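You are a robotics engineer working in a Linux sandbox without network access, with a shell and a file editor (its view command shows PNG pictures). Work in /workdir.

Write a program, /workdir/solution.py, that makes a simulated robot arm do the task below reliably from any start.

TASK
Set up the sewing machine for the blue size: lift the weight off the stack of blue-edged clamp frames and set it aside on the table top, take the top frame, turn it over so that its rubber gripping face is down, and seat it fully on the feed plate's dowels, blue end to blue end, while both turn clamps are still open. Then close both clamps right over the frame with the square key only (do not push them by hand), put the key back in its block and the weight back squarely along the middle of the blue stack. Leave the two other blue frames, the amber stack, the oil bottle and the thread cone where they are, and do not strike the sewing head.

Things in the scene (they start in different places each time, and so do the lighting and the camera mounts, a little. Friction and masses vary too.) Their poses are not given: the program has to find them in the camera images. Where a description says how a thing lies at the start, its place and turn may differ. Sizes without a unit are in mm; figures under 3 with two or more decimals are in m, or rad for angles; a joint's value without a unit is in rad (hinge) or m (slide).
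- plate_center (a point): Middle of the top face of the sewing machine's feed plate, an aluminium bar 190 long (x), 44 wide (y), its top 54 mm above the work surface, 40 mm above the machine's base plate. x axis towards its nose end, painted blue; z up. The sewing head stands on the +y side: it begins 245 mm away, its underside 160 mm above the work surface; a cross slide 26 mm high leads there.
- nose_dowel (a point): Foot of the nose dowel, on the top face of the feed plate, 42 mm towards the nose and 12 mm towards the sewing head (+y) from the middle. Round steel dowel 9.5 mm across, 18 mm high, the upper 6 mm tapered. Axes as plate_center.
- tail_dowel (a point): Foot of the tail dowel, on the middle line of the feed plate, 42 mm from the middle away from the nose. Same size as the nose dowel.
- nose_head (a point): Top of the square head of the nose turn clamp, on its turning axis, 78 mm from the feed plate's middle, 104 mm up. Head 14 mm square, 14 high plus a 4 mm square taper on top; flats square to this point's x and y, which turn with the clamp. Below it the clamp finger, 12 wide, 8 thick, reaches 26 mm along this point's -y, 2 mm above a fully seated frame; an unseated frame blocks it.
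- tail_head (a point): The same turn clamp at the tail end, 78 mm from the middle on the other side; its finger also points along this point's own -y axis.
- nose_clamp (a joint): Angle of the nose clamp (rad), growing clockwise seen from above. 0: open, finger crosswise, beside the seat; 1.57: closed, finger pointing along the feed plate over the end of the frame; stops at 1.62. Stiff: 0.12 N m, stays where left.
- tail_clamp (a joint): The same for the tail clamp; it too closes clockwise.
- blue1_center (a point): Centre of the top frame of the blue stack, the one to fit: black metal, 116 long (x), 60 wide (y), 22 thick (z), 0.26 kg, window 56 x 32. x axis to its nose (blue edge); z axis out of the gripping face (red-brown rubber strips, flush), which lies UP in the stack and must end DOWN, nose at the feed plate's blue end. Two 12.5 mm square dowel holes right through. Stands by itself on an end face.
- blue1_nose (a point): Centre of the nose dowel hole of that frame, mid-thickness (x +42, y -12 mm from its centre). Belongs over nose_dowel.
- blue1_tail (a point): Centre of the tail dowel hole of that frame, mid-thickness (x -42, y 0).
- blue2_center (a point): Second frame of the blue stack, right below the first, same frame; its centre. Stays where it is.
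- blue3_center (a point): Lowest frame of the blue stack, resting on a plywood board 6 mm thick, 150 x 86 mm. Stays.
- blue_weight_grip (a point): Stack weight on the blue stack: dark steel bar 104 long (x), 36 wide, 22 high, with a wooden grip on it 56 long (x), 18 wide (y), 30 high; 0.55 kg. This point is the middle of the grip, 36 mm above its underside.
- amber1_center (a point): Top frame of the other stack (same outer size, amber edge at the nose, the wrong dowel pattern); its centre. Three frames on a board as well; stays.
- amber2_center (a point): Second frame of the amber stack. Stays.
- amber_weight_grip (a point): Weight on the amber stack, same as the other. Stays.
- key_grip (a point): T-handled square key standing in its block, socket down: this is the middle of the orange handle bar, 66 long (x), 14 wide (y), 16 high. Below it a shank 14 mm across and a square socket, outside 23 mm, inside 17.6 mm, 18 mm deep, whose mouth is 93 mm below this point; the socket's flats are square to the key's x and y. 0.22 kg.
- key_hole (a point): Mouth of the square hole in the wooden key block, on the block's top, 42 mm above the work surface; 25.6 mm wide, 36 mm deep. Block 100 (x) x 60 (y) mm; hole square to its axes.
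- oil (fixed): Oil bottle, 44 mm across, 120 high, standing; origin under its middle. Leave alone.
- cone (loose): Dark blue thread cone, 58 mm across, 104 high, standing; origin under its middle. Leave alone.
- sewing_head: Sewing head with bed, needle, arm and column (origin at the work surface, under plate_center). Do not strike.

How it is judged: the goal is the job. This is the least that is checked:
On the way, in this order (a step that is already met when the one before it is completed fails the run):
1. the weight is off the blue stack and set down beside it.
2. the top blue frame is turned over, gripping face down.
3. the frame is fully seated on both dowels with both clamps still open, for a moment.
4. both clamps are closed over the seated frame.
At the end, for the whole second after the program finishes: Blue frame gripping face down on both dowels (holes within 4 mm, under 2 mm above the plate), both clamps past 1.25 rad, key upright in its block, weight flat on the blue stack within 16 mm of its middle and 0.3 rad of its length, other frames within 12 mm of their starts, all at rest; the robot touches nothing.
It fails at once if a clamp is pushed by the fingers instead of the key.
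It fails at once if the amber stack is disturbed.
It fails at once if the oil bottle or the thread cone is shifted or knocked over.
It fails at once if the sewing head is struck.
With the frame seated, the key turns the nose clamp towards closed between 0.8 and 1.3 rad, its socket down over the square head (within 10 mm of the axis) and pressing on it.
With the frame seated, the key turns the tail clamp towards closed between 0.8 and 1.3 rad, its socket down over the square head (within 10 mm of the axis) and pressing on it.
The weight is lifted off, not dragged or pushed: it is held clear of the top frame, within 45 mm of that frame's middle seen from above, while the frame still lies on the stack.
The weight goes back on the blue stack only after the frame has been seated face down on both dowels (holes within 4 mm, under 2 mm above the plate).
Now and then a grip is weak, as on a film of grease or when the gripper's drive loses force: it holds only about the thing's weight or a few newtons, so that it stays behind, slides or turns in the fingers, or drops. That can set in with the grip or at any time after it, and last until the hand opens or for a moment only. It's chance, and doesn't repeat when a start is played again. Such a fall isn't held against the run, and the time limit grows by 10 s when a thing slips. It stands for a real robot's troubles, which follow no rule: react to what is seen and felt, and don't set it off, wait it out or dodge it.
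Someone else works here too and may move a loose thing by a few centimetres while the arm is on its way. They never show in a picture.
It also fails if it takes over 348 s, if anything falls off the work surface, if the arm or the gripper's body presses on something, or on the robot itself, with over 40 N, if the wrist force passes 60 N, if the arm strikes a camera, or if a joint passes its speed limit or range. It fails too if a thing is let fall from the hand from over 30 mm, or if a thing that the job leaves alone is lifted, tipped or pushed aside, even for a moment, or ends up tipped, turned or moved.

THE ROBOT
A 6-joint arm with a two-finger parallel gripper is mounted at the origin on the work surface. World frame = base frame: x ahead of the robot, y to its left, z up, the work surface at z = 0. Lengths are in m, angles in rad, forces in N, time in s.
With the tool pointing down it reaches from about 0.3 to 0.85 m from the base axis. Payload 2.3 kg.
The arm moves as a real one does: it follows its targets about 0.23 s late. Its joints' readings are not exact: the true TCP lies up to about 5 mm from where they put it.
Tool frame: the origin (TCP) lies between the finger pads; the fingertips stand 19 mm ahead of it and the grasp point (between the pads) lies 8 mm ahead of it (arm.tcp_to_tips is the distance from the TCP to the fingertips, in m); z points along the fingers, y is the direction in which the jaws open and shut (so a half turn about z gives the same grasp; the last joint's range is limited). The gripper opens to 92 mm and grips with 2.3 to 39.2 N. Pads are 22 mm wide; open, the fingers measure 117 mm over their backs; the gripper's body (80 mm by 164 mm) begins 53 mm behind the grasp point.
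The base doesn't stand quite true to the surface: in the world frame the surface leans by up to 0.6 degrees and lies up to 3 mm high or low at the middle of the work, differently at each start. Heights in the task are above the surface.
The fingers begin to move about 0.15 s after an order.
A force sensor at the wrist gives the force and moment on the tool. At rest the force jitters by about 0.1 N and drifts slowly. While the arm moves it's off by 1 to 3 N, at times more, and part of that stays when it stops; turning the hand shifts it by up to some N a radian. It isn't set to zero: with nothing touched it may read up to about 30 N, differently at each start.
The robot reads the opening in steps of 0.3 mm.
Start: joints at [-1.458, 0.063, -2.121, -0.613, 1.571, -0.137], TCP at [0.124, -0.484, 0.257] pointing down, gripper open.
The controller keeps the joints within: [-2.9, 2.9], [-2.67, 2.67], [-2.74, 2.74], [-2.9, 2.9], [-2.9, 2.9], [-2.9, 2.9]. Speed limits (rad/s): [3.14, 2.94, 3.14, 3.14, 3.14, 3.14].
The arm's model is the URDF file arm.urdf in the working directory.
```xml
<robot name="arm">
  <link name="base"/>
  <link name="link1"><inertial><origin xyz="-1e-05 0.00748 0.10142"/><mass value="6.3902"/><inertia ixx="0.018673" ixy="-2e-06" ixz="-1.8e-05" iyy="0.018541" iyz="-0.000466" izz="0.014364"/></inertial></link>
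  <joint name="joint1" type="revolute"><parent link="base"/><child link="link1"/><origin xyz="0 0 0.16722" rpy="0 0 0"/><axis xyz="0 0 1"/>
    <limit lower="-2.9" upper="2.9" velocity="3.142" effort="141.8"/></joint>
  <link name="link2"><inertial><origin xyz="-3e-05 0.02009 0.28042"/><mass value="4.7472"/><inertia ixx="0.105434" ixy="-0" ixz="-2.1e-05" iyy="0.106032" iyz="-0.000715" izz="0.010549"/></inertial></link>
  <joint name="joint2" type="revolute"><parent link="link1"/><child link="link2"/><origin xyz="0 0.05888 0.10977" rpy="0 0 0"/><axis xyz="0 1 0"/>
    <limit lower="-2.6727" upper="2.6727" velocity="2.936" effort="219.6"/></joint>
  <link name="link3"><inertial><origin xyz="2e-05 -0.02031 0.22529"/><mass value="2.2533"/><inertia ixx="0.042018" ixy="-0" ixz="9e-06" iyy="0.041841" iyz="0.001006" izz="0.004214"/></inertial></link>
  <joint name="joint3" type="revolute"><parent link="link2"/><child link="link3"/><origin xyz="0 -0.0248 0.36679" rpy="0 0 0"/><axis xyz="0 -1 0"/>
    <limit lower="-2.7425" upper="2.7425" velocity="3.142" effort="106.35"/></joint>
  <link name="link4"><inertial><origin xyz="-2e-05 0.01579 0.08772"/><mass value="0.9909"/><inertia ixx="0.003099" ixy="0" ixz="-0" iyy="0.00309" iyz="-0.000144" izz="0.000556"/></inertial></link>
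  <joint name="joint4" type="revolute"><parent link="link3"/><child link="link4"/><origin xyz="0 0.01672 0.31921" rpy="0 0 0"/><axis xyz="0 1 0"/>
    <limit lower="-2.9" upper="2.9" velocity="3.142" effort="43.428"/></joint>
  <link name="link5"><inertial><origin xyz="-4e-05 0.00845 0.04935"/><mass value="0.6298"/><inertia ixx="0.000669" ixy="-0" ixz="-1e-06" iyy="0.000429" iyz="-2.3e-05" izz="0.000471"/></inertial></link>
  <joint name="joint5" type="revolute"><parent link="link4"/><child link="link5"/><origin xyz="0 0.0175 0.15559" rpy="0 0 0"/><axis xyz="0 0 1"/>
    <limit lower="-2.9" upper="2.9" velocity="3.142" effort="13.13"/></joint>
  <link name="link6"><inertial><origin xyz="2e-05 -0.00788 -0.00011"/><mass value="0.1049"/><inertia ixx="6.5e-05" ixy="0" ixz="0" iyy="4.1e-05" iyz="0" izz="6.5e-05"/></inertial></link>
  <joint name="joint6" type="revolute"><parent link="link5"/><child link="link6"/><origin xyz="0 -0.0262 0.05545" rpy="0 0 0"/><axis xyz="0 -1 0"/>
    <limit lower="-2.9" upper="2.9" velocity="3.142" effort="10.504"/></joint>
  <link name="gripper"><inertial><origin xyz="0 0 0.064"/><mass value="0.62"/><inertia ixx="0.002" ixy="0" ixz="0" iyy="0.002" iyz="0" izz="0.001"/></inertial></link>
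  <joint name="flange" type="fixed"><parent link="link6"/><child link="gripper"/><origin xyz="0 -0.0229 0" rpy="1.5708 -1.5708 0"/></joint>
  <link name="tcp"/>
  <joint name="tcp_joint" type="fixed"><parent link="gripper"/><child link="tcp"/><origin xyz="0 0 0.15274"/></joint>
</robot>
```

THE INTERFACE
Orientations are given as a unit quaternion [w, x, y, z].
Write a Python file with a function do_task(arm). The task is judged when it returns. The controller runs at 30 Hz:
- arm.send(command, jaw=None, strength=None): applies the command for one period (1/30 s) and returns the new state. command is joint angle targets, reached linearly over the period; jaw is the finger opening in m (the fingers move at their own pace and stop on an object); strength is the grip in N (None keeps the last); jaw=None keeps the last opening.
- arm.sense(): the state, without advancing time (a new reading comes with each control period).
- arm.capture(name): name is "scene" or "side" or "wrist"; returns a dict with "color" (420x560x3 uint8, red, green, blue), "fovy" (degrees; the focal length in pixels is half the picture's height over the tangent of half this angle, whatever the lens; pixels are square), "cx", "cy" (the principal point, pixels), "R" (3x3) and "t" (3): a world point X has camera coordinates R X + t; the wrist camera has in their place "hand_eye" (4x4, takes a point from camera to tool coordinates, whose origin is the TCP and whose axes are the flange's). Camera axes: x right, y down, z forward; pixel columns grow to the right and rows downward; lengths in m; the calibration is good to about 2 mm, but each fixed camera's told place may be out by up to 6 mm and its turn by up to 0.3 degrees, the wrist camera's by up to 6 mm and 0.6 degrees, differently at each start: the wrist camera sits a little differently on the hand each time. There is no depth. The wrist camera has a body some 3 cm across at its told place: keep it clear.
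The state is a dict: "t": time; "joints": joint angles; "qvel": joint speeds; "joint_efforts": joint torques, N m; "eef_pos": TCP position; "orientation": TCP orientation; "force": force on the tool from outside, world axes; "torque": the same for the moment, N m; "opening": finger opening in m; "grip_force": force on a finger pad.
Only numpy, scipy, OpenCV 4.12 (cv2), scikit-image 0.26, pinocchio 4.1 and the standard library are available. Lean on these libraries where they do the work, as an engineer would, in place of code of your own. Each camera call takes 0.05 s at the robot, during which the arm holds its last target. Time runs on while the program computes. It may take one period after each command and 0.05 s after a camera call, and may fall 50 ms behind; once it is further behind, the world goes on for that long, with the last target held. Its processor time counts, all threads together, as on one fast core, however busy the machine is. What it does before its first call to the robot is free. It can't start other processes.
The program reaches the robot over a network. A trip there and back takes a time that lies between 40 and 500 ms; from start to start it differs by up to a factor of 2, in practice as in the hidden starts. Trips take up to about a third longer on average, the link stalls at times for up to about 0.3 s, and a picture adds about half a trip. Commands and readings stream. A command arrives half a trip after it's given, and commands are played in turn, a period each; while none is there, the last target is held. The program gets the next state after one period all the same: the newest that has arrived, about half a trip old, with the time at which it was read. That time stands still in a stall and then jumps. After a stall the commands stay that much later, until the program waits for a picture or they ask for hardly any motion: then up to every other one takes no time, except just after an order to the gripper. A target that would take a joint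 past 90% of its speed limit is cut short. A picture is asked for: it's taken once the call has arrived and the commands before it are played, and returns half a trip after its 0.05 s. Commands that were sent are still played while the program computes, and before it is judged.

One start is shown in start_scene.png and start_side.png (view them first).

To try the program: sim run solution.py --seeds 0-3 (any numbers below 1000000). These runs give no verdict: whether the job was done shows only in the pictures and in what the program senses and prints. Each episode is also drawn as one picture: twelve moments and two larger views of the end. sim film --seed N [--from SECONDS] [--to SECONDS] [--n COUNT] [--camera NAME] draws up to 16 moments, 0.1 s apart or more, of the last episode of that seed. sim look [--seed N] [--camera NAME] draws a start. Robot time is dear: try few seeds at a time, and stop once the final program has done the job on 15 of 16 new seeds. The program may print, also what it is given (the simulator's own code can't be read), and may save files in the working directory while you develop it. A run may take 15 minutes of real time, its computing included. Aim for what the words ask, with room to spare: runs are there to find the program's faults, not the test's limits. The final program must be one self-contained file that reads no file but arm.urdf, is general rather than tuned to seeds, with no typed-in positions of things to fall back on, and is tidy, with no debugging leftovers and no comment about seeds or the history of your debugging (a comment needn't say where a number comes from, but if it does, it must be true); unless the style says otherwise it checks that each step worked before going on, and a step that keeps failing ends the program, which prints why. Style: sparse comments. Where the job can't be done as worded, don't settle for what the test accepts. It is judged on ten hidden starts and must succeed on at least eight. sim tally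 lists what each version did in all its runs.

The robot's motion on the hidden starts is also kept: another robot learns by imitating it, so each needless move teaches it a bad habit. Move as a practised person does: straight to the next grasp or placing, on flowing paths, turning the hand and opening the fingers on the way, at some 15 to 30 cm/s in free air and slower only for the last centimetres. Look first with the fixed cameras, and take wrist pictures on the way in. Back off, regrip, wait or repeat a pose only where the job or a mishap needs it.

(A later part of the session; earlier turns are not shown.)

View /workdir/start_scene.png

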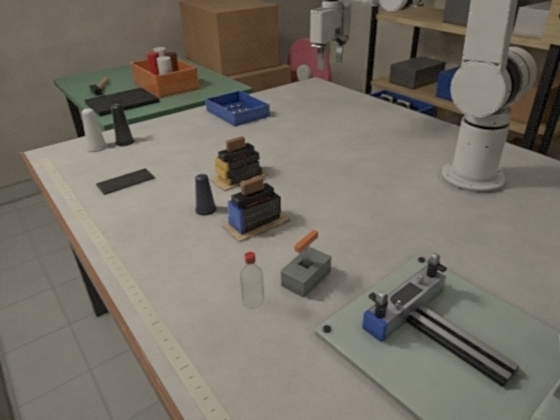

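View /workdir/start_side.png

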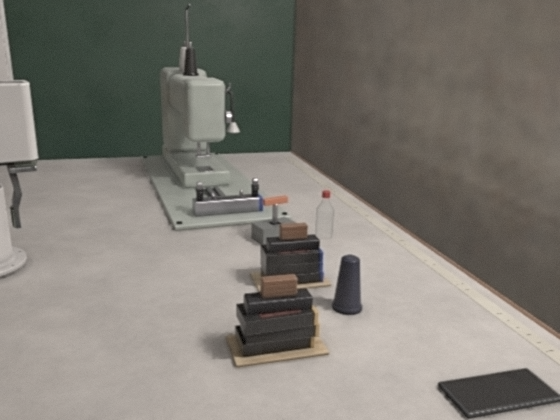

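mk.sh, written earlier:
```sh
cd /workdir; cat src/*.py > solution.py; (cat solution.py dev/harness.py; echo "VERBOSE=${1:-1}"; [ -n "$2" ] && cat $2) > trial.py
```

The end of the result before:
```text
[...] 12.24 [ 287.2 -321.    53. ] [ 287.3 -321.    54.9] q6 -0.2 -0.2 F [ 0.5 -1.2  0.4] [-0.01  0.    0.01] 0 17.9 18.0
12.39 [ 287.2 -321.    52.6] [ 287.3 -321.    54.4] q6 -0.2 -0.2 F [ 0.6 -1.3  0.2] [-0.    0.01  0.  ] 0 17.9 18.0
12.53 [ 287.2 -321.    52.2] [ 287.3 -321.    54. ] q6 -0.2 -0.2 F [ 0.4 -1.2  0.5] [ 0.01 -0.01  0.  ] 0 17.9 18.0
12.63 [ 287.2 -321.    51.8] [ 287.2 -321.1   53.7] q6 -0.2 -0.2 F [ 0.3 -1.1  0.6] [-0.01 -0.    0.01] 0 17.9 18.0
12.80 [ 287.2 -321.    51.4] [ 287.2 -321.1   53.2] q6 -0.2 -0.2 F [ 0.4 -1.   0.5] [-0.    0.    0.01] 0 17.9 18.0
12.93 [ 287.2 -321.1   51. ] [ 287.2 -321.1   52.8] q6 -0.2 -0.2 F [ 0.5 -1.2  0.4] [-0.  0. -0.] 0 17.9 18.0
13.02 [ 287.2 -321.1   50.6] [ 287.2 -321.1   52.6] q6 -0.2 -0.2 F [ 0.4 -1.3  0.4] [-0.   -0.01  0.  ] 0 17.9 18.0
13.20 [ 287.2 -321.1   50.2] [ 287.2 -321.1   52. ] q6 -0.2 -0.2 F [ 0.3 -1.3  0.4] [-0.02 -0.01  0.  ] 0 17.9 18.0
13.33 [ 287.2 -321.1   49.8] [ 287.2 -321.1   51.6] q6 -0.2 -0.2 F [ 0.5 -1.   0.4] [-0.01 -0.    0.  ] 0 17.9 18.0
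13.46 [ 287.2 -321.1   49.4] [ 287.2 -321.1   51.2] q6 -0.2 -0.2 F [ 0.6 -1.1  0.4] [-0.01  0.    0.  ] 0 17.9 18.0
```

```bash
cd /workdir; python - <<'E'
p='src/e_motion.py';s=open(p).read()
s=s.replace("SERVO_LEAD = 0.11","SERVO_LEAD = 0.1").replace("0.28, 0.14, 0.003","0.28, 0.14, 0.004")
s=s.replace("        usual = self.force\n","        bump = max(25, norm(self.force - self.untouched) + 10)\n").replace("            usual = usual + 0.03 * (self.force - usual)\n","")
s=s.replace("if norm(self.force - usual) > 25:","if i * DT > 0.6 and norm(self.force - self.untouched) > bump:")
s=s.replace("        self.camera_spot = np.zeros(3)","        self.untouched = self.force\n        self.camera_spot = np.zeros(3)")
s=s.replace("        self.world.arm_moved()\n","        self.world.arm_moved()\n        self.untouched = self.force\n")
s=s.replace('''                self.q = np.array(self.state["joints"])
                return True''','''                self.yield_to_contact()
                return True''')
open(p,'w').write(s)
p='src/f_job.py';s=open(p).read()
s=s.replace("GRIP_FORCE = 18.0","GRIP_FORCE = 16.0")
s=s.replace("def lower(self, goal, entry, speed=0.04):","def lower(self, goal, entry, speed=0.04, doubt=1.2 * MM):").replace("raised(tool, 0.8 * MM)","raised(tool, doubt)")
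s=s.replace("        robot.send(robot.q)\n        return (robot","        return (robot")
s=s.replace('''def set_down(self, goal, look=True):''','def set_down(self, goal):').replace("30 * MM if look else 40 * MM","32 * MM").replace('''        if look:
            self.track_held(robot.look())
        gap = self.lower(goal, 8 * MM, 0.03)''','''        self.track_held(robot.look())
        gap = self.lower(goal, 10 * MM, doubt=3 * MM)''').replace(", look=False","")
s=s.replace('''        ends = [(T @ level((0, 0, 0), yaw), k) for k, T in enumerate(stacks)''','''        piles = [Thing("amber stack", STACK, 8 * MM) for _ in stacks]
        for pile, T in zip(piles, stacks):
            world.put(pile, T, RESTING)
        stacks = [world.search([scene, side], STACK, T, planar(25 * MM, 0.25), [pile], rounds=4, count=80)[0]
                  for pile, T in zip(piles, stacks)]
        ends = [(T @ level((0, 0, 0), yaw), k) for k, T in enumerate(stacks)''')
s=s.replace('''        for T in stacks[:k] + stacks[k + 1:]:
            world.put(Thing("amber stack", STACK, 8 * MM), T, RESTING)
''','''        for pile, T in zip(piles, stacks):
            world.put(pile, T, RESTING)
        world.things.remove(piles[k])
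''')
open(p,'w').write(s)
E
sh dev/mk.sh 1; sim run trial.py --seeds 1
```

```text
seed 1: ran (51.77 s, 0.9 s of it while the program computed)
  peaks (forces smoothed over 0.04 s; joint_speed as a share of its limit): {'wrist_N': 31.36, 'joint_speed': 0.57}
  printed:
          v3 wrist fingers 1.00 inn [-2.4 -3.6 -0.9  0.1  0.  -0.1]
          v1 scene feed plate 0.86 inn [-0.1  1.1  0.7 -0.1 -0.  -0.2]
          v2 side feed plate 0.61 inn [-2.2 -2.6 -5.3 -0.1  0.2 -0.2]
          v1 scene key block 0.85 inn [ 0.9  1.1 -2.9 -0.1 -0.1  2.3]
    run 53385 survey cpu 1.17
    {'feed plate': [568.7, 212.4, 5.3], 'tail clamp': [491.0, 205.2, -174.7], 'nose clamp': [646.3, 219.6, 5.3], 'amber stack': [530.9, -219.8, 176.6], 'blue stack': [460.6, -385.6, -0.6], 'board': [460.6, -385.6, -0.6], 'frame': [460.6, -385.6, -0.6], 'weight': [460.6, -385.6, -0.6], 'key': [683.8, 49.0, 166.8], 'key block': [683.8, 49.0, 166.8], 'thread cone': [722.9, -293.6, -23.3], 'oil bottle': [811.2, 19.3, -6.1], 'sewing head': [568.7, 212.4, 5.3], 'arm': [0.0, 0.0, 0.0]}
      1.6 park_weight
          choose weight 0.07 [ 287.  -320.2   36.     0.     0.   -48.1]
          v4 wrist frame 0.75 inn [-8.5 -6.   1.7 -0.1  0.2  3.1]
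          v4 wrist weight 0.83 inn [-3.8 -4.9  0.5 -0.  -0.1 -3. ]
          v5 wrist weight 0.83 inn [-0.7  0.2 -0.2  0.   0.2  0.1]
     10.6    gap 2.7
          choose frame 0.0 None
     10.9 stand_frame
          choose frame 0.14 [350.  -0.  58.  90.  90.   0.]
          v6 wrist frame 0.87 inn [-0.3  1.2 -0.9  0.   0.1  0. ]
          v7 wrist frame 0.97 inn [-0.5 -0.  -1.  -0.   0.3 -0.1]
     20.5    gap 0.6
          choose frame 0.04 [568.5 212.2  65.  180.    0.    5.3]
     20.8 seat_frame
          choose frame 0.04 [568.5 212.2  65.  180.    0.    5.3]
          v8 wrist frame 0.87 inn [-1.2  1.9  1.9  0.2  0.  -0.4]
          v9 wrist frame 0.96 inn [ 6.4  0.  -0.8  0.   0.8  0. ]
          v9 wrist feed plate 0.87 inn [-2.5 -2.5  0.6  0.2  0.  -0.3]
          v9 wrist tail clamp 0.00 inn [ 0.  0. -0. -0.  0. -0.]
          v9 wrist nose clamp 0.77 inn [ 0.1 -0.2  0.   0.1  0.   9.5]
     33.6    gap -2.0
     33.9 take_key
          choose key 0.03 [683.8  49.   99.   -0.    0.  166.8]
          v10 wrist key block 0.87 inn [ 0.4  1.9 -2.2  0.1 -0.2 -1.2]
          v10 wrist key 0.94 inn [ 1.4  4.8  0.   0.  -0.  -0.5]
     38.3 close_clamp
          v11 wrist key 0.80 inn [ 5.5 -0.   2.2 -0.   3.2  0. ]
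          v11 wrist feed plate 0.75 inn [-1.6  0.3 -1.6 -0.   0.2  0. ]
          v11 wrist tail clamp 0.69 inn [-0.1  0.5 -0.5 -0.1 -0.1 -7.8]
     42.7    gap 3.7
     45.1 close_clamp
          v12 wrist key 0.78 inn [-2.5 -0.1  7.5 -0.  -6.   0. ]
          v12 wrist feed plate 0.95 inn [-0.2 -0.4 -0.9 -0.1  0.1 -0. ]
          v12 wrist nose clamp 0.72 inn [ 0.2 -0.3 -0.1  0.1  0.  -1.4]
     49.1    gap 28.4
     49.1 !! close_clamp the key stopped 28 mm short on the nose clamp
    Stopped: the key stopped 28 mm short on the nose clamp
    
    gaps [2.7, 0.6, -2.0, 3.7, 28.4] angles [1.55, -0.14]
seed 1 drawn, picture: /workdir/pics/film_20_1.png
1 run
```

```bash
cd /workdir; python dev/rd.py 53385 2 6 7 8 9 10 11 12; python dev/rd.py 53385 log 23 34.5 5;  python dev/rd.py 53385 log 36 50 5
```

View /workdir/pics/z.png

View /workdir/pics/film_20_1.png

```text
23.00 [351.5  13.2 284.9] [350.9 -13.3 261.5] q6 -0.14 0.07 F [0. 0. 0.] [0. 0. 0.] 88 88.1 0.0
23.13 [351.5  20.5 279.7] [350.9  -7.6 271.9] q6 -0.2 0.02 F [-0.7 -0.1 -1.4] [ 0.05 -0.03 -0.  ] 88 88.1 0.0
23.32 [351.4  27.7 269.6] [350.9   0.3 281.2] q6 -0.26 -0.04 F [-0.6  0.1 -0.2] [ 0.14 -0.04 -0.01] 88 88.1 0.0
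23.49 [351.3  34.8 254.5] [350.5   7.7 284.1] q6 -0.32 -0.1 F [-0.3 -0.5 -1.4] [ 0.22 -0.06 -0.02] 88 88.1 0.0
23.65 [351.1  42.  234.5] [351.4  13.9 283.2] q6 -0.38 -0.16 F [-1.2  0.5 -0.4] [ 0.3  -0.05 -0.02] 88 88.1 0.0
23.82 [350.8  49.2 209.6] [351.3  21.  276.7] q6 -0.44 -0.21 F [-0.3 -0.2 -0.4] [ 0.37 -0.03 -0.02] 88 88.1 0.0
24.00 [350.4  56.2 179.9] [351.5  28.9 263.9] q6 -0.5 -0.28 F [-0.3  1.9 -0.5] [ 0.44  0.02 -0.03] 88 88.1 0.0
24.17 [350.   63.3 145.3] [351.7  36.1 247.4] q6 -0.57 -0.34 F [-1.   1.2 -0.1] [ 0.51  0.06 -0.02] 88 88.1 0.0
24.33 [350.1  69.8 109.3] [352.1  43.4 226.1] q6 -0.63 -0.4 F [-0.7 -0.3 -0.4] [ 0.56  0.12 -0.02] 88 88.1 0.0
24.49 [350.6  73.1  88.7] [352.4  50.3 200.7] q6 -0.67 -0.46 F [-0.2  1.3 -0.9] [ 0.62  0.17 -0.03] 88 88.1 0.0
24.64 [350.8  73.4  86.5] [352.7  57.  172.6] q6 -0.67 -0.52 F [-1.5  1.3 -1.2] [ 0.65  0.24 -0.02] 88 88.1 0.0
24.82 [350.9  73.2  88. ] [352.5  64.5 135.5] q6 -0.67 -0.58 F [-1.5  1.6 -1.5] [ 0.69  0.3  -0.01] 88 88.1 0.0
24.98 [350.9  73.2  88. ] [350.3  69.1 104.5] q6 -0.67 -0.64 F [-1.6  0.7 -1.9] [ 0.73  0.36 -0.03] 88 88.1 0.0
25.79 [351.5  64.7  85. ] [351.1  73.2  88.3] q6 -0.69 -0.67 F [-1.7  1.  -1.1] [ 0.7   0.38 -0.02] 88 88.1 0.0
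25.97 [352.7  48.2  79. ] [351.   73.2  88.1] q6 -0.74 -0.67 F [-1.8  1.2 -0.9] [ 0.7   0.39 -0.02] 88 88.1 0.0
26.13 [352.8  34.8  73.3] [351.1  73.2  88.1] q6 -0.78 -0.67 F [-2.   1.  -1.1] [ 0.7   0.39 -0.02] 88 88.1 0.0
26.29 [352.5  19.4  66.5] [352.3  69.   86.7] q6 -0.83 -0.68 F [-1.6  1.2 -0.9] [ 0.7   0.39 -0.02] 88 88.1 0.0
26.47 [352.6  10.4  62.2] [352.5  55.1  81.1] q6 -0.86 -0.72 F [-2.   1.4 -1.5] [ 0.69  0.39 -0.01] 88 88.1 0.0
26.62 [352.7  11.8  62.7] [352.9  42.   75.7] q6 -0.86 -0.76 F [-2.1  1.  -1.3] [ 0.69  0.38 -0.02] 88 88.1 0.0
26.79 [352.7  12.   62.7] [353.1  27.6  69.5] q6 -0.86 -0.8 F [-2.1  1.1 -0.8] [ 0.69  0.39 -0.01] 0 88.1 0.0
26.97 [352.7  12.   62.7] [351.1  15.2  63. ] q6 -0.86 -0.84 F [-2.1  0.8 -1. ] [ 0.7   0.38 -0.03] 0 88.1 0.0
27.13 [352.7  12.   62.7] [351.9  12.4  62.2] q6 -0.86 -0.85 F [-1.6  0.8 -0.7] [ 0.69  0.38 -0.  ] 0 88.1 0.0
27.29 [352.7  12.   62.7] [353.   12.5  62.9] q6 -0.86 -0.86 F [-1.8  1.  -1.1] [ 0.7   0.39 -0.02] 0 87.1 0.0
27.46 [352.7  12.   62.7] [353.1  12.3  63. ] q6 -0.86 -0.86 F [-2.   0.9 -1.1] [ 0.7   0.38 -0.02] 0 68.4 0.0
27.62 [352.7  12.   63.5] [352.9  12.1  62.9] q6 -0.86 -0.86 F [-1.8  1.4 -1.1] [ 0.78  0.39 -0.  ] 0 60.0 16.0
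27.79 [352.6  11.9  82.6] [352.9  12.1  62.9] q6 -0.86 -0.86 F [-1.9  1.5 -1. ] [ 0.77  0.4  -0.02] 0 60.0 16.0
27.97 [354.2  12.9 104.8] [352.9  12.   62.9] q6 -0.85 -0.86 F [-2.1  1.4 -1.6] [ 0.83  0.43 -0.05] 0 60.0 16.0
28.10 [369.2  22.8 106.5] [352.8  12.   63.1] q6 -0.78 -0.86 F [-1.3  1.3 -2.3] [0.95 0.39 0.05] 0 60.0 16.0
28.30 [399.4  42.7 111.5] [350.9  11.3  75.1] q6 -0.65 -0.86 F [-1.8  0.7 -4.7] [ 1.25  0.39 -0.04] 0 60.0 16.0
28.45 [434.3  65.7 118.1] [352.8  12.5  94.2] q6 -0.51 -0.85 F [-2.   0.5 -3.6] [ 1.15  0.4  -0.05] 0 60.0 16.0
28.62 [467.1  87.4 124.1] [362.6  18.9 103.9] q6 -0.37 -0.81 F [-2.6  0.6 -3.7] [ 1.16  0.39 -0.05] 0 60.0 16.0
28.77 [499.7 109.1 129.9] [378.5  30.  105.8] q6 -0.24 -0.73 F [-1.8  0.9 -3.1] [ 1.14  0.38 -0.08] 0 60.0 16.0
28.97 [532.2 130.8 135.5] [413.3  52.4 112.9] q6 -0.1 -0.59 F [-1.5  0.8 -3.3] [ 1.    0.35 -0.03] 0 60.0 16.0
29.12 [559.5 149.  139.6] [444.3  72.8 118.4] q6 0.02 -0.46 F [-1.   1.4 -3.4] [ 0.88  0.4  -0.04] 0 60.0 16.0
29.28 [571.8 156.9 141. ] [475.7  93.6 123.7] q6 0.07 -0.33 F [-1.6  0.8 -3.3] [ 0.73  0.47 -0.06] 0 60.0 16.0
29.46 [571.6 156.7 140.8] [510.7 116.7 129.6] q6 0.06 -0.19 F [-0.7  1.1 -2.4] [ 0.56  0.59 -0.06] 0 60.0 16.0
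29.63 [571.  156.2 140.7] [542.5 137.3 133.7] q6 0.06 -0.06 F [ 0.5  0.4 -2.5] [ 0.41  0.68 -0.05] 0 60.0 16.0
30.46 [570.4 158.4 140.5] [571.  156.3 141.3] q6 0.07 0.06 F [-0.9  0.5 -2.4] [ 0.24  0.85 -0.05] 0 60.0 16.0
30.61 [564.8 179.5 138.5] [570.9 156.2 140.9] q6 0.11 0.06 F [-1.   0.7 -2.2] [ 0.23  0.84 -0.05] 0 60.0 16.0
30.80 [558.6 203.  136. ] [570.9 156.2 140.7] q6 0.15 0.06 F [-0.9  0.5 -2.3] [ 0.24  0.85 -0.06] 0 60.0 16.0
30.95 [556.8 209.9 122.5] [571.  156.5 140.8] q6 0.17 0.06 F [-0.8  0.1 -2.5] [ 0.2   0.84 -0.07] 0 60.0 16.0
31.12 [557.3 207.3 103.5] [568.4 166.8 140. ] q6 0.16 0.09 F [-0.6 -0.6 -2.6] [ 0.19  0.83 -0.09] 0 60.0 16.0
31.29 [557.4 207.4  99. ] [562.8 188.4 137.8] q6 0.16 0.12 F [-0.9  0.9 -2. ] [ 0.25  0.83 -0.05] 0 60.0 16.0
31.46 [557.4 207.4  92.3] [558.8 204.4 131.7] q6 0.16 0.15 F [-1.2  1.  -1.5] [ 0.29  0.83 -0.03] 0 60.0 16.0
31.59 [557.3 207.4  85.6] [557.8 206.9 118.3] q6 0.16 0.16 F [-0.7  0.6 -2.6] [ 0.24  0.82 -0.05] 0 60.0 16.0
31.75 [557.3 207.4  79. ] [556.6 206.5 102.6] q6 0.16 0.16 F [-1.2  0.1 -2.8] [ 0.22  0.86 -0.05] 0 60.0 16.0
31.97 [557.3 207.4  80. ] [557.8 207.1  97.5] q6 0.16 0.16 F [-1.1  0.6 -2. ] [ 0.24  0.81 -0.05] 0 60.0 16.0
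32.12 [557.3 207.4  79.2] [557.6 207.3  90.8] q6 0.16 0.16 F [-1.   0.1 -2.4] [ 0.23  0.84 -0.06] 0 60.0 16.0
32.29 [557.3 207.4  78.6] [557.3 207.3  83.6] q6 0.16 0.16 F [-1.   0.2 -2.1] [ 0.23  0.82 -0.06] 0 60.0 16.0
32.43 [557.3 207.4  77.9] [557.1 207.3  79.8] q6 0.16 0.16 F [-1.2  0.6 -2.5] [ 0.23  0.84 -0.05] 0 60.0 16.0
32.63 [557.3 207.4  77.2] [557.5 207.4  80.3] q6 0.16 0.16 F [-1.1  0.2 -2.1] [ 0.23  0.81 -0.06] 0 60.0 16.0
32.80 [557.3 207.4  76.6] [557.4 207.4  79.3] q6 0.16 0.16 F [-1.2  0.5 -2.1] [ 0.23  0.83 -0.06] 0 60.0 16.0
32.95 [557.3 207.4  75.9] [557.3 207.4  78.3] q6 0.16 0.16 F [-1.2  0.4 -1.9] [ 0.23  0.83 -0.06] 0 60.0 16.0
33.13 [557.3 207.4  75.2] [557.3 207.4  77.6] q6 0.16 0.16 F [-1.1  0.1 -2.2] [ 0.23  0.82 -0.07] 0 60.0 16.0
33.30 [557.3 207.4  74.6] [557.4 207.4  77.2] q6 0.16 0.16 F [-1.1  0.3 -1.1] [ 0.22  0.73 -0.07] 0 60.0 16.0
33.45 [557.3 207.4  73.9] [557.6 207.4  76.9] q6 0.16 0.16 F [-2.7 -0.   1. ] [ 0.16  0.76 -0.07] 0 60.0 16.0
33.63 [557.6 207.4  76.8] [557.6 207.4  76.5] q6 0.16 0.16 F [-8.1 -1.3  6.8] [-0.09  1.15 -0.1 ] 88 60.0 16.0
33.80 [557.6 207.4  76.8] [557.6 207.5  76.5] q6 0.16 0.16 F [-12.8  -2.7  12. ] [-0.43  1.65 -0.17] 88 60.0 16.0
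33.97 [555.  207.2  82.9] [557.6 207.5  76.4] q6 0.16 0.16 F [-18.2  -4.2  17.4] [-0.74  2.22 -0.24] 88 60.0 16.0
34.13 [544.2 206.1 107.5] [557.6 207.6  76.3] q6 0.17 0.16 F [-1.2  0.1  0.6] [ 0.26  0.61 -0.06] 88 60.8 0.0
34.29 [541.  202.8 122.5] [557.7 207.7  76.2] q6 0.17 0.16 F [-1.1  0.2  0.8] [ 0.25  0.59 -0.06] 88 78.4 0.0
34.46 [557.5 186.2 125. ] [557.4 207.6  78.6] q6 0.17 0.16 F [-0.8  0.3  0.4] [ 0.25  0.58 -0.07] 42 87.6 0.0
36.49 [684.5  46.8 171.1] [684.3  47.1 171.5] q6 0.2 0.2 F [0. 0. 0.] [0. 0. 0.] 42 42.1 0.0
36.66 [683.2  45.  158.7] [684.4  46.9 171.5] q6 0.2 0.2 F [-0.1 -0.2 -0. ] [-0. -0. -0.] 42 42.1 0.0
36.83 [681.5  42.7 140.8] [684.5  46.9 171.5] q6 0.2 0.2 F [ 0.  -0.1 -0.1] [-0.   -0.01 -0.  ] 42 42.1 0.0
36.98 [681.2  42.6 124.1] [684.5  46.8 171.1] q6 0.2 0.2 F [-0.2 -0.   0.1] [ 0.   -0.01  0.01] 42 42.1 0.0
37.13 [681.1  42.7 107.7] [685.1  45.8 166. ] q6 0.2 0.2 F [ 0.  -0.   0.1] [ 0.01 -0.02  0.01] 42 42.1 0.0
37.31 [681.2  42.7 102.5] [682.   43.8 147.6] q6 0.2 0.2 F [ 0.1  0.4 -0.4] [ 0.01 -0.01  0.01] 42 42.1 0.0
37.49 [681.2  42.7 104.4] [681.4  42.8 129.8] q6 0.2 0.2 F [0.4 0.2 0.1] [-0.01 -0.02  0.01] 0 42.1 0.0
37.62 [681.2  42.7 104.4] [681.3  42.8 117.1] q6 0.2 0.2 F [0.4 0.5 0.3] [-0.01 -0.02  0.  ] 0 42.1 0.0
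37.81 [681.2  42.7 104.4] [680.6  42.8 104.8] q6 0.2 0.2 F [ 0.1  0.1 -0.1] [ 0.   -0.02  0.01] 0 42.1 0.0
37.99 [681.2  42.7 104.4] [681.2  42.8 104.5] q6 0.2 0.2 F [ 0.2  0.1 -0. ] [ 0.   -0.01  0.  ] 0 41.8 0.0
38.13 [681.2  42.7 104.4] [681.3  42.8 104.6] q6 0.2 0.2 F [ 0.2  0.1 -0.1] [-0.   -0.03  0.01] 0 27.9 0.0
38.27 [681.2  42.7 104.4] [681.3  42.7 104.7] q6 0.2 0.2 F [ 0.2  0.1 -0. ] [-0.01  0.04  0.  ] 0 13.9 16.0
38.48 [681.3  42.7 121.6] [681.3  42.7 104.7] q6 0.2 0.2 F [-0.1  0.1  0.2] [ 0.    0.04 -0.  ] 0 13.9 16.0
38.65 [681.4  42.7 147.6] [681.3  42.7 104.7] q6 0.2 0.2 F [-0.   0.1  0.2] [ 0.01  0.05 -0.01] 0 13.9 16.0
38.82 [678.8  44.5 168.2] [681.3  42.7 104.7] q6 0.2 0.2 F [ 0.1 -0.1 -1.2] [-0.    0.01  0.01] 0 13.9 16.0
38.99 [650.3  61.7 174.6] [679.6  42.6 110.9] q6 0.18 0.2 F [ 2.2 -0.7 -3.6] [-0.19 -0.72 -0.02] 0 13.9 16.0
39.14 [608.2  87.2 187.7] [680.9  42.5 132.8] q6 0.15 0.2 F [-0.5 -0.1 -2.4] [ 0.01 -0.01  0.  ] 0 13.9 16.0
39.33 [570.  110.7 200.2] [680.9  42.7 159. ] q6 0.13 0.2 F [-0.1  0.7 -2.4] [-0.04 -0.05  0.01] 0 13.9 16.0
39.49 [531.8 134.1 212.6] [664.7  52.7 171.1] q6 0.11 0.19 F [ 0.5  0.  -2.3] [-0.05 -0.08 -0.01] 0 13.9 16.0
39.64 [495.1 156.7 224.6] [632.8  71.6 179.8] q6 0.1 0.17 F [ 0.7  0.1 -2.2] [-0.01 -0.02  0.  ] 0 13.9 16.0
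39.81 [482.1 165.4 229.4] [595.3  95.1 193.5] q6 0.1 0.14 F [ 0.3  0.7 -1.6] [-0.   -0.01  0.  ] 0 13.9 16.0
39.98 [485.9 163.2 228.2] [555.5 119.9 206.8] q6 0.1 0.12 F [-0.3 -0.5 -3. ] [-0.01 -0.01 -0.  ] 0 13.9 16.0
40.16 [485.9 163.2 228.2] [517.  143.9 220.1] q6 0.1 0.11 F [-1.1  1.6 -2. ] [ 0.04  0.06 -0.01] 0 13.9 16.0
40.98 [487.8 170.9 227.2] [486.  163.  227.6] q6 0.14 0.1 F [ 0.1  0.3 -2. ] [-0.01 -0.01 -0.01] 0 13.9 16.0
41.15 [493.2 194.1 224. ] [486.  163.1 228. ] q6 0.26 0.1 F [ 0.1  0.3 -2. ] [-0.01 -0.02 -0.01] 0 13.9 16.0
41.31 [495.5 203.  217.3] [486.  163.2 228.2] q6 0.31 0.1 F [ 0.3  0.3 -2. ] [-0.01 -0.03 -0.  ] 0 13.9 16.0
41.47 [494.7 200.3 207.1] [485.3 166.7 227. ] q6 0.3 0.13 F [-0.7 -0.6 -1.3] [-0.07  0.02 -0.01] 0 13.9 16.0
41.62 [494.7 200.3 203.6] [489.6 181.3 225.8] q6 0.3 0.2 F [-0.  -0.2 -2.8] [-0.01 -0.03 -0.01] 0 13.9 16.0
41.83 [494.6 200.3 196.2] [494.9 197.9 220.6] q6 0.3 0.28 F [ 0.5  0.5 -1.6] [ 0.05 -0.13 -0.01] 0 13.9 16.0
41.98 [494.5 200.3 189.6] [494.6 199.8 211.8] q6 0.3 0.29 F [ 0.3  0.4 -2.1] [-0.01 -0.09  0.01] 0 13.9 16.0
42.15 [494.4 200.3 183.1] [494.3 199.9 205.6] q6 0.3 0.29 F [-0.1  0.2 -1.8] [-0.01 -0.08 -0.  ] 0 13.9 16.0
42.30 [494.5 200.3 184.1] [494.9 200.2 201.1] q6 0.3 0.29 F [ 0.5  0.  -1.8] [-0.01 -0.08 -0.  ] 0 13.9 16.0
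42.48 [494.5 200.3 183.4] [494.5 200.2 193.1] q6 0.3 0.3 F [ 0.2 -0.  -2.2] [-0.01 -0.13 -0.  ] 0 13.9 16.0
42.66 [494.5 200.3 182.7] [494.7 200.3 186.6] q6 0.3 0.3 F [-1.8 -0.1 10.9] [-0.13  0.46  0.  ] 0 13.9 16.0
42.83 [494.6 200.2 186.6] [496.1 200.8 186.5] q6 0.32 0.3 F [-0.9 -0.3  6.5] [-0.07  0.24  0.  ] 0 13.9 16.0
42.99 [494.4 199.6 186.6] [496.4 200.9 186.4] q6 0.42 0.3 F [-1.6 -0.4  9.2] [-0.1   0.41  0.  ] 0 13.9 16.0
43.14 [494.1 198.5 186.6] [496.7 200.9 186.3] q6 0.6 0.3 F [-0.9 -0.2  9.7] [-0.1   0.29  0.  ] 0 13.9 16.0
43.32 [493.7 197.6 186.6] [495.7 200.8 186.6] q6 0.79 0.31 F [1.  0.2 3.3] [-0.02 -0.37 -0.  ] 0 13.9 16.0
43.47 [493.  196.7 186.6] [495.  201.1 186.8] q6 0.96 0.37 F [0.4 0.3 0.2] [-0.   -0.21 -0.  ] 0 13.9 16.0
43.63 [492.2 196.  186.7] [494.7 200.1 186.8] q6 1.15 0.49 F [ 2.5 -1.1  0.6] [-0.23 -0.66  0.04] 0 13.9 16.0
43.82 [491.3 195.4 186.7] [494.2 198.8 186.7] q6 1.33 0.68 F [ 2.  -1.8  1.4] [-0.39 -0.49  0.17] 0 13.9 16.0
43.98 [490.3 195.  186.7] [493.6 198.  186.7] q6 1.51 0.86 F [ 1.8 -1.   0.8] [-0.29 -0.54  0.21] 0 13.9 16.0
44.15 [489.3 194.8 186.7] [493.  197.3 186.7] q6 1.69 1.04 F [ 2.2 -1.1  0.3] [-0.22 -0.66  0.18] 0 13.9 16.0
44.33 [488.2 194.8 186.7] [492.1 196.6 186.7] q6 1.87 1.23 F [ 2.5 -0.9 -0.2] [-0.16 -0.82  0.2 ] 0 13.9 16.0
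44.49 [487.6 194.9 186.7] [491.2 196.2 186.8] q6 1.98 1.41 F [ 2.8 -0.8 -0.7] [-0.12 -0.94  0.19] 0 13.9 16.0
44.65 [487.5 195.  186.7] [490.3 195.9 186.8] q6 2.01 1.58 F [ 3.3 -0.8 -1. ] [-0.13 -1.03  0.18] 0 13.9 16.0
44.82 [487.5 195.  186.7] [489.3 195.6 186.8] q6 2.0 1.76 F [ 3.6 -1.4 -0.6] [-0.12 -1.01  0.2 ] 0 13.9 16.0
44.99 [488.9 194.8 186.7] [488.6 195.3 186.8] q6 1.75 1.91 F [ 2.6 -0.4 -0.7] [ 0.17 -0.94  0.17] 0 13.9 16.0
45.14 [488.7 194.9 187.6] [488.3 195.3 186.8] q6 1.8 1.97 F [ 2.9  0.3 -0.4] [ 0.19 -0.97  0.17] 0 13.9 16.0
45.33 [488.7 194.8 209.8] [488.  195.2 186.9] q6 1.8 1.98 F [ 3.1  0.2 -1.6] [ 0.22 -1.01  0.09] 0 13.9 16.0
45.48 [490.  195.  229.9] [488.1 195.3 186.9] q6 1.78 1.87 F [ 3.  -1.   0.8] [-0.   -1.03  0.05] 0 13.9 16.0
45.65 [499.1 196.2 226.6] [488.1 195.3 186.9] q6 1.65 1.81 F [ 3.6 -1.3 -1.2] [-0.11 -1.14  0.04] 0 13.9 16.0
45.79 [517.3 198.6 226.3] [486.9 194.8 193. ] q6 1.38 1.8 F [ 3.6 -0.9 -3.9] [ 0.   -1.15  0.04] 0 14.2 16.0
45.99 [538.5 201.4 226.2] [488.8 195.3 219.1] q6 1.07 1.79 F [-0.4 -1.9 -1.2] [-0.06 -0.02  0.08] 0 13.9 16.0
46.16 [558.8 204.1 226. ] [494.4 196.2 227. ] q6 0.77 1.7 F [-0.7 -1.2 -1.7] [-0.06 -0.01  0.07] 0 13.9 16.0
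46.33 [579.1 206.7 225.9] [506.9 197.8 226.1] q6 0.47 1.5 F [-1.2 -0.7 -2.5] [-0.06 -0.02  0.07] 0 13.9 16.0
46.49 [598.7 209.3 225.8] [526.2 200.5 226.1] q6 0.18 1.23 F [-1.  -0.2 -0.9] [-0.04 -0.05  0.04] 0 13.9 16.0
46.66 [611.  211.  225.8] [546.3 203.2 225.9] q6 -0.0 0.93 F [-0.7  0.1 -2.6] [-0.02 -0.05  0.02] 0 13.9 16.0
46.83 [613.7 211.3 225.8] [566.5 205.9 225.7] q6 -0.04 0.63 F [ 0.4 -0.  -2.8] [-0.02 -0.06  0.01] 0 13.9 16.0
46.99 [612.7 211.2 225.8] [586.6 208.5 225.7] q6 -0.03 0.34 F [-0.2  0.3 -1.8] [-0.   -0.08 -0.01] 0 13.9 16.0
47.14 [612.7 211.2 225.8] [601.2 210.5 225.5] q6 -0.03 0.13 F [ 0.3  1.  -3. ] [ 0.01 -0.1  -0.  ] 0 13.9 16.0
48.02 [620.2 211.9 224.7] [612.6 211.2 225.8] q6 -0.02 -0.03 F [ 0.1  0.5 -2.1] [ 0.   -0.08 -0.01] 0 13.9 16.0
48.17 [642.7 214.1 221.4] [612.6 211.2 225.8] q6 -0.01 -0.03 F [-0.1  0.4 -1.9] [ 0.01 -0.07 -0.01] 0 13.9 16.0
48.33 [651.5 215.1 212.8] [612.7 211.2 225.8] q6 -0.01 -0.03 F [-0.1  0.5 -1.9] [ 0.01 -0.08 -0.  ] 0 13.9 16.0
48.51 [648.8 214.8 199.2] [618.3 211.8 225.9] q6 -0.01 -0.03 F [-0.7  0.7 -2. ] [-0.   -0.01 -0.02] 0 13.9 16.0
48.68 [648.8 214.8 194.9] [634.8 213.3 222.6] q6 -0.01 -0.02 F [-0.  -0.  -2.6] [-0.01 -0.02 -0.01] 0 13.9 16.0
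48.83 [648.7 214.8 187.9] [645.5 214.2 216.3] q6 -0.01 -0.01 F [-0.1  0.5 -2.3] [-0.02 -0.   -0.01] 0 13.9 16.0
49.00 [648.6 214.8 181.2] [649.  214.7 206. ] q6 -0.01 -0.01 F [ 0.2  0.4 -1.9] [-0.02  0.02 -0.01] 0 13.9 16.0
```

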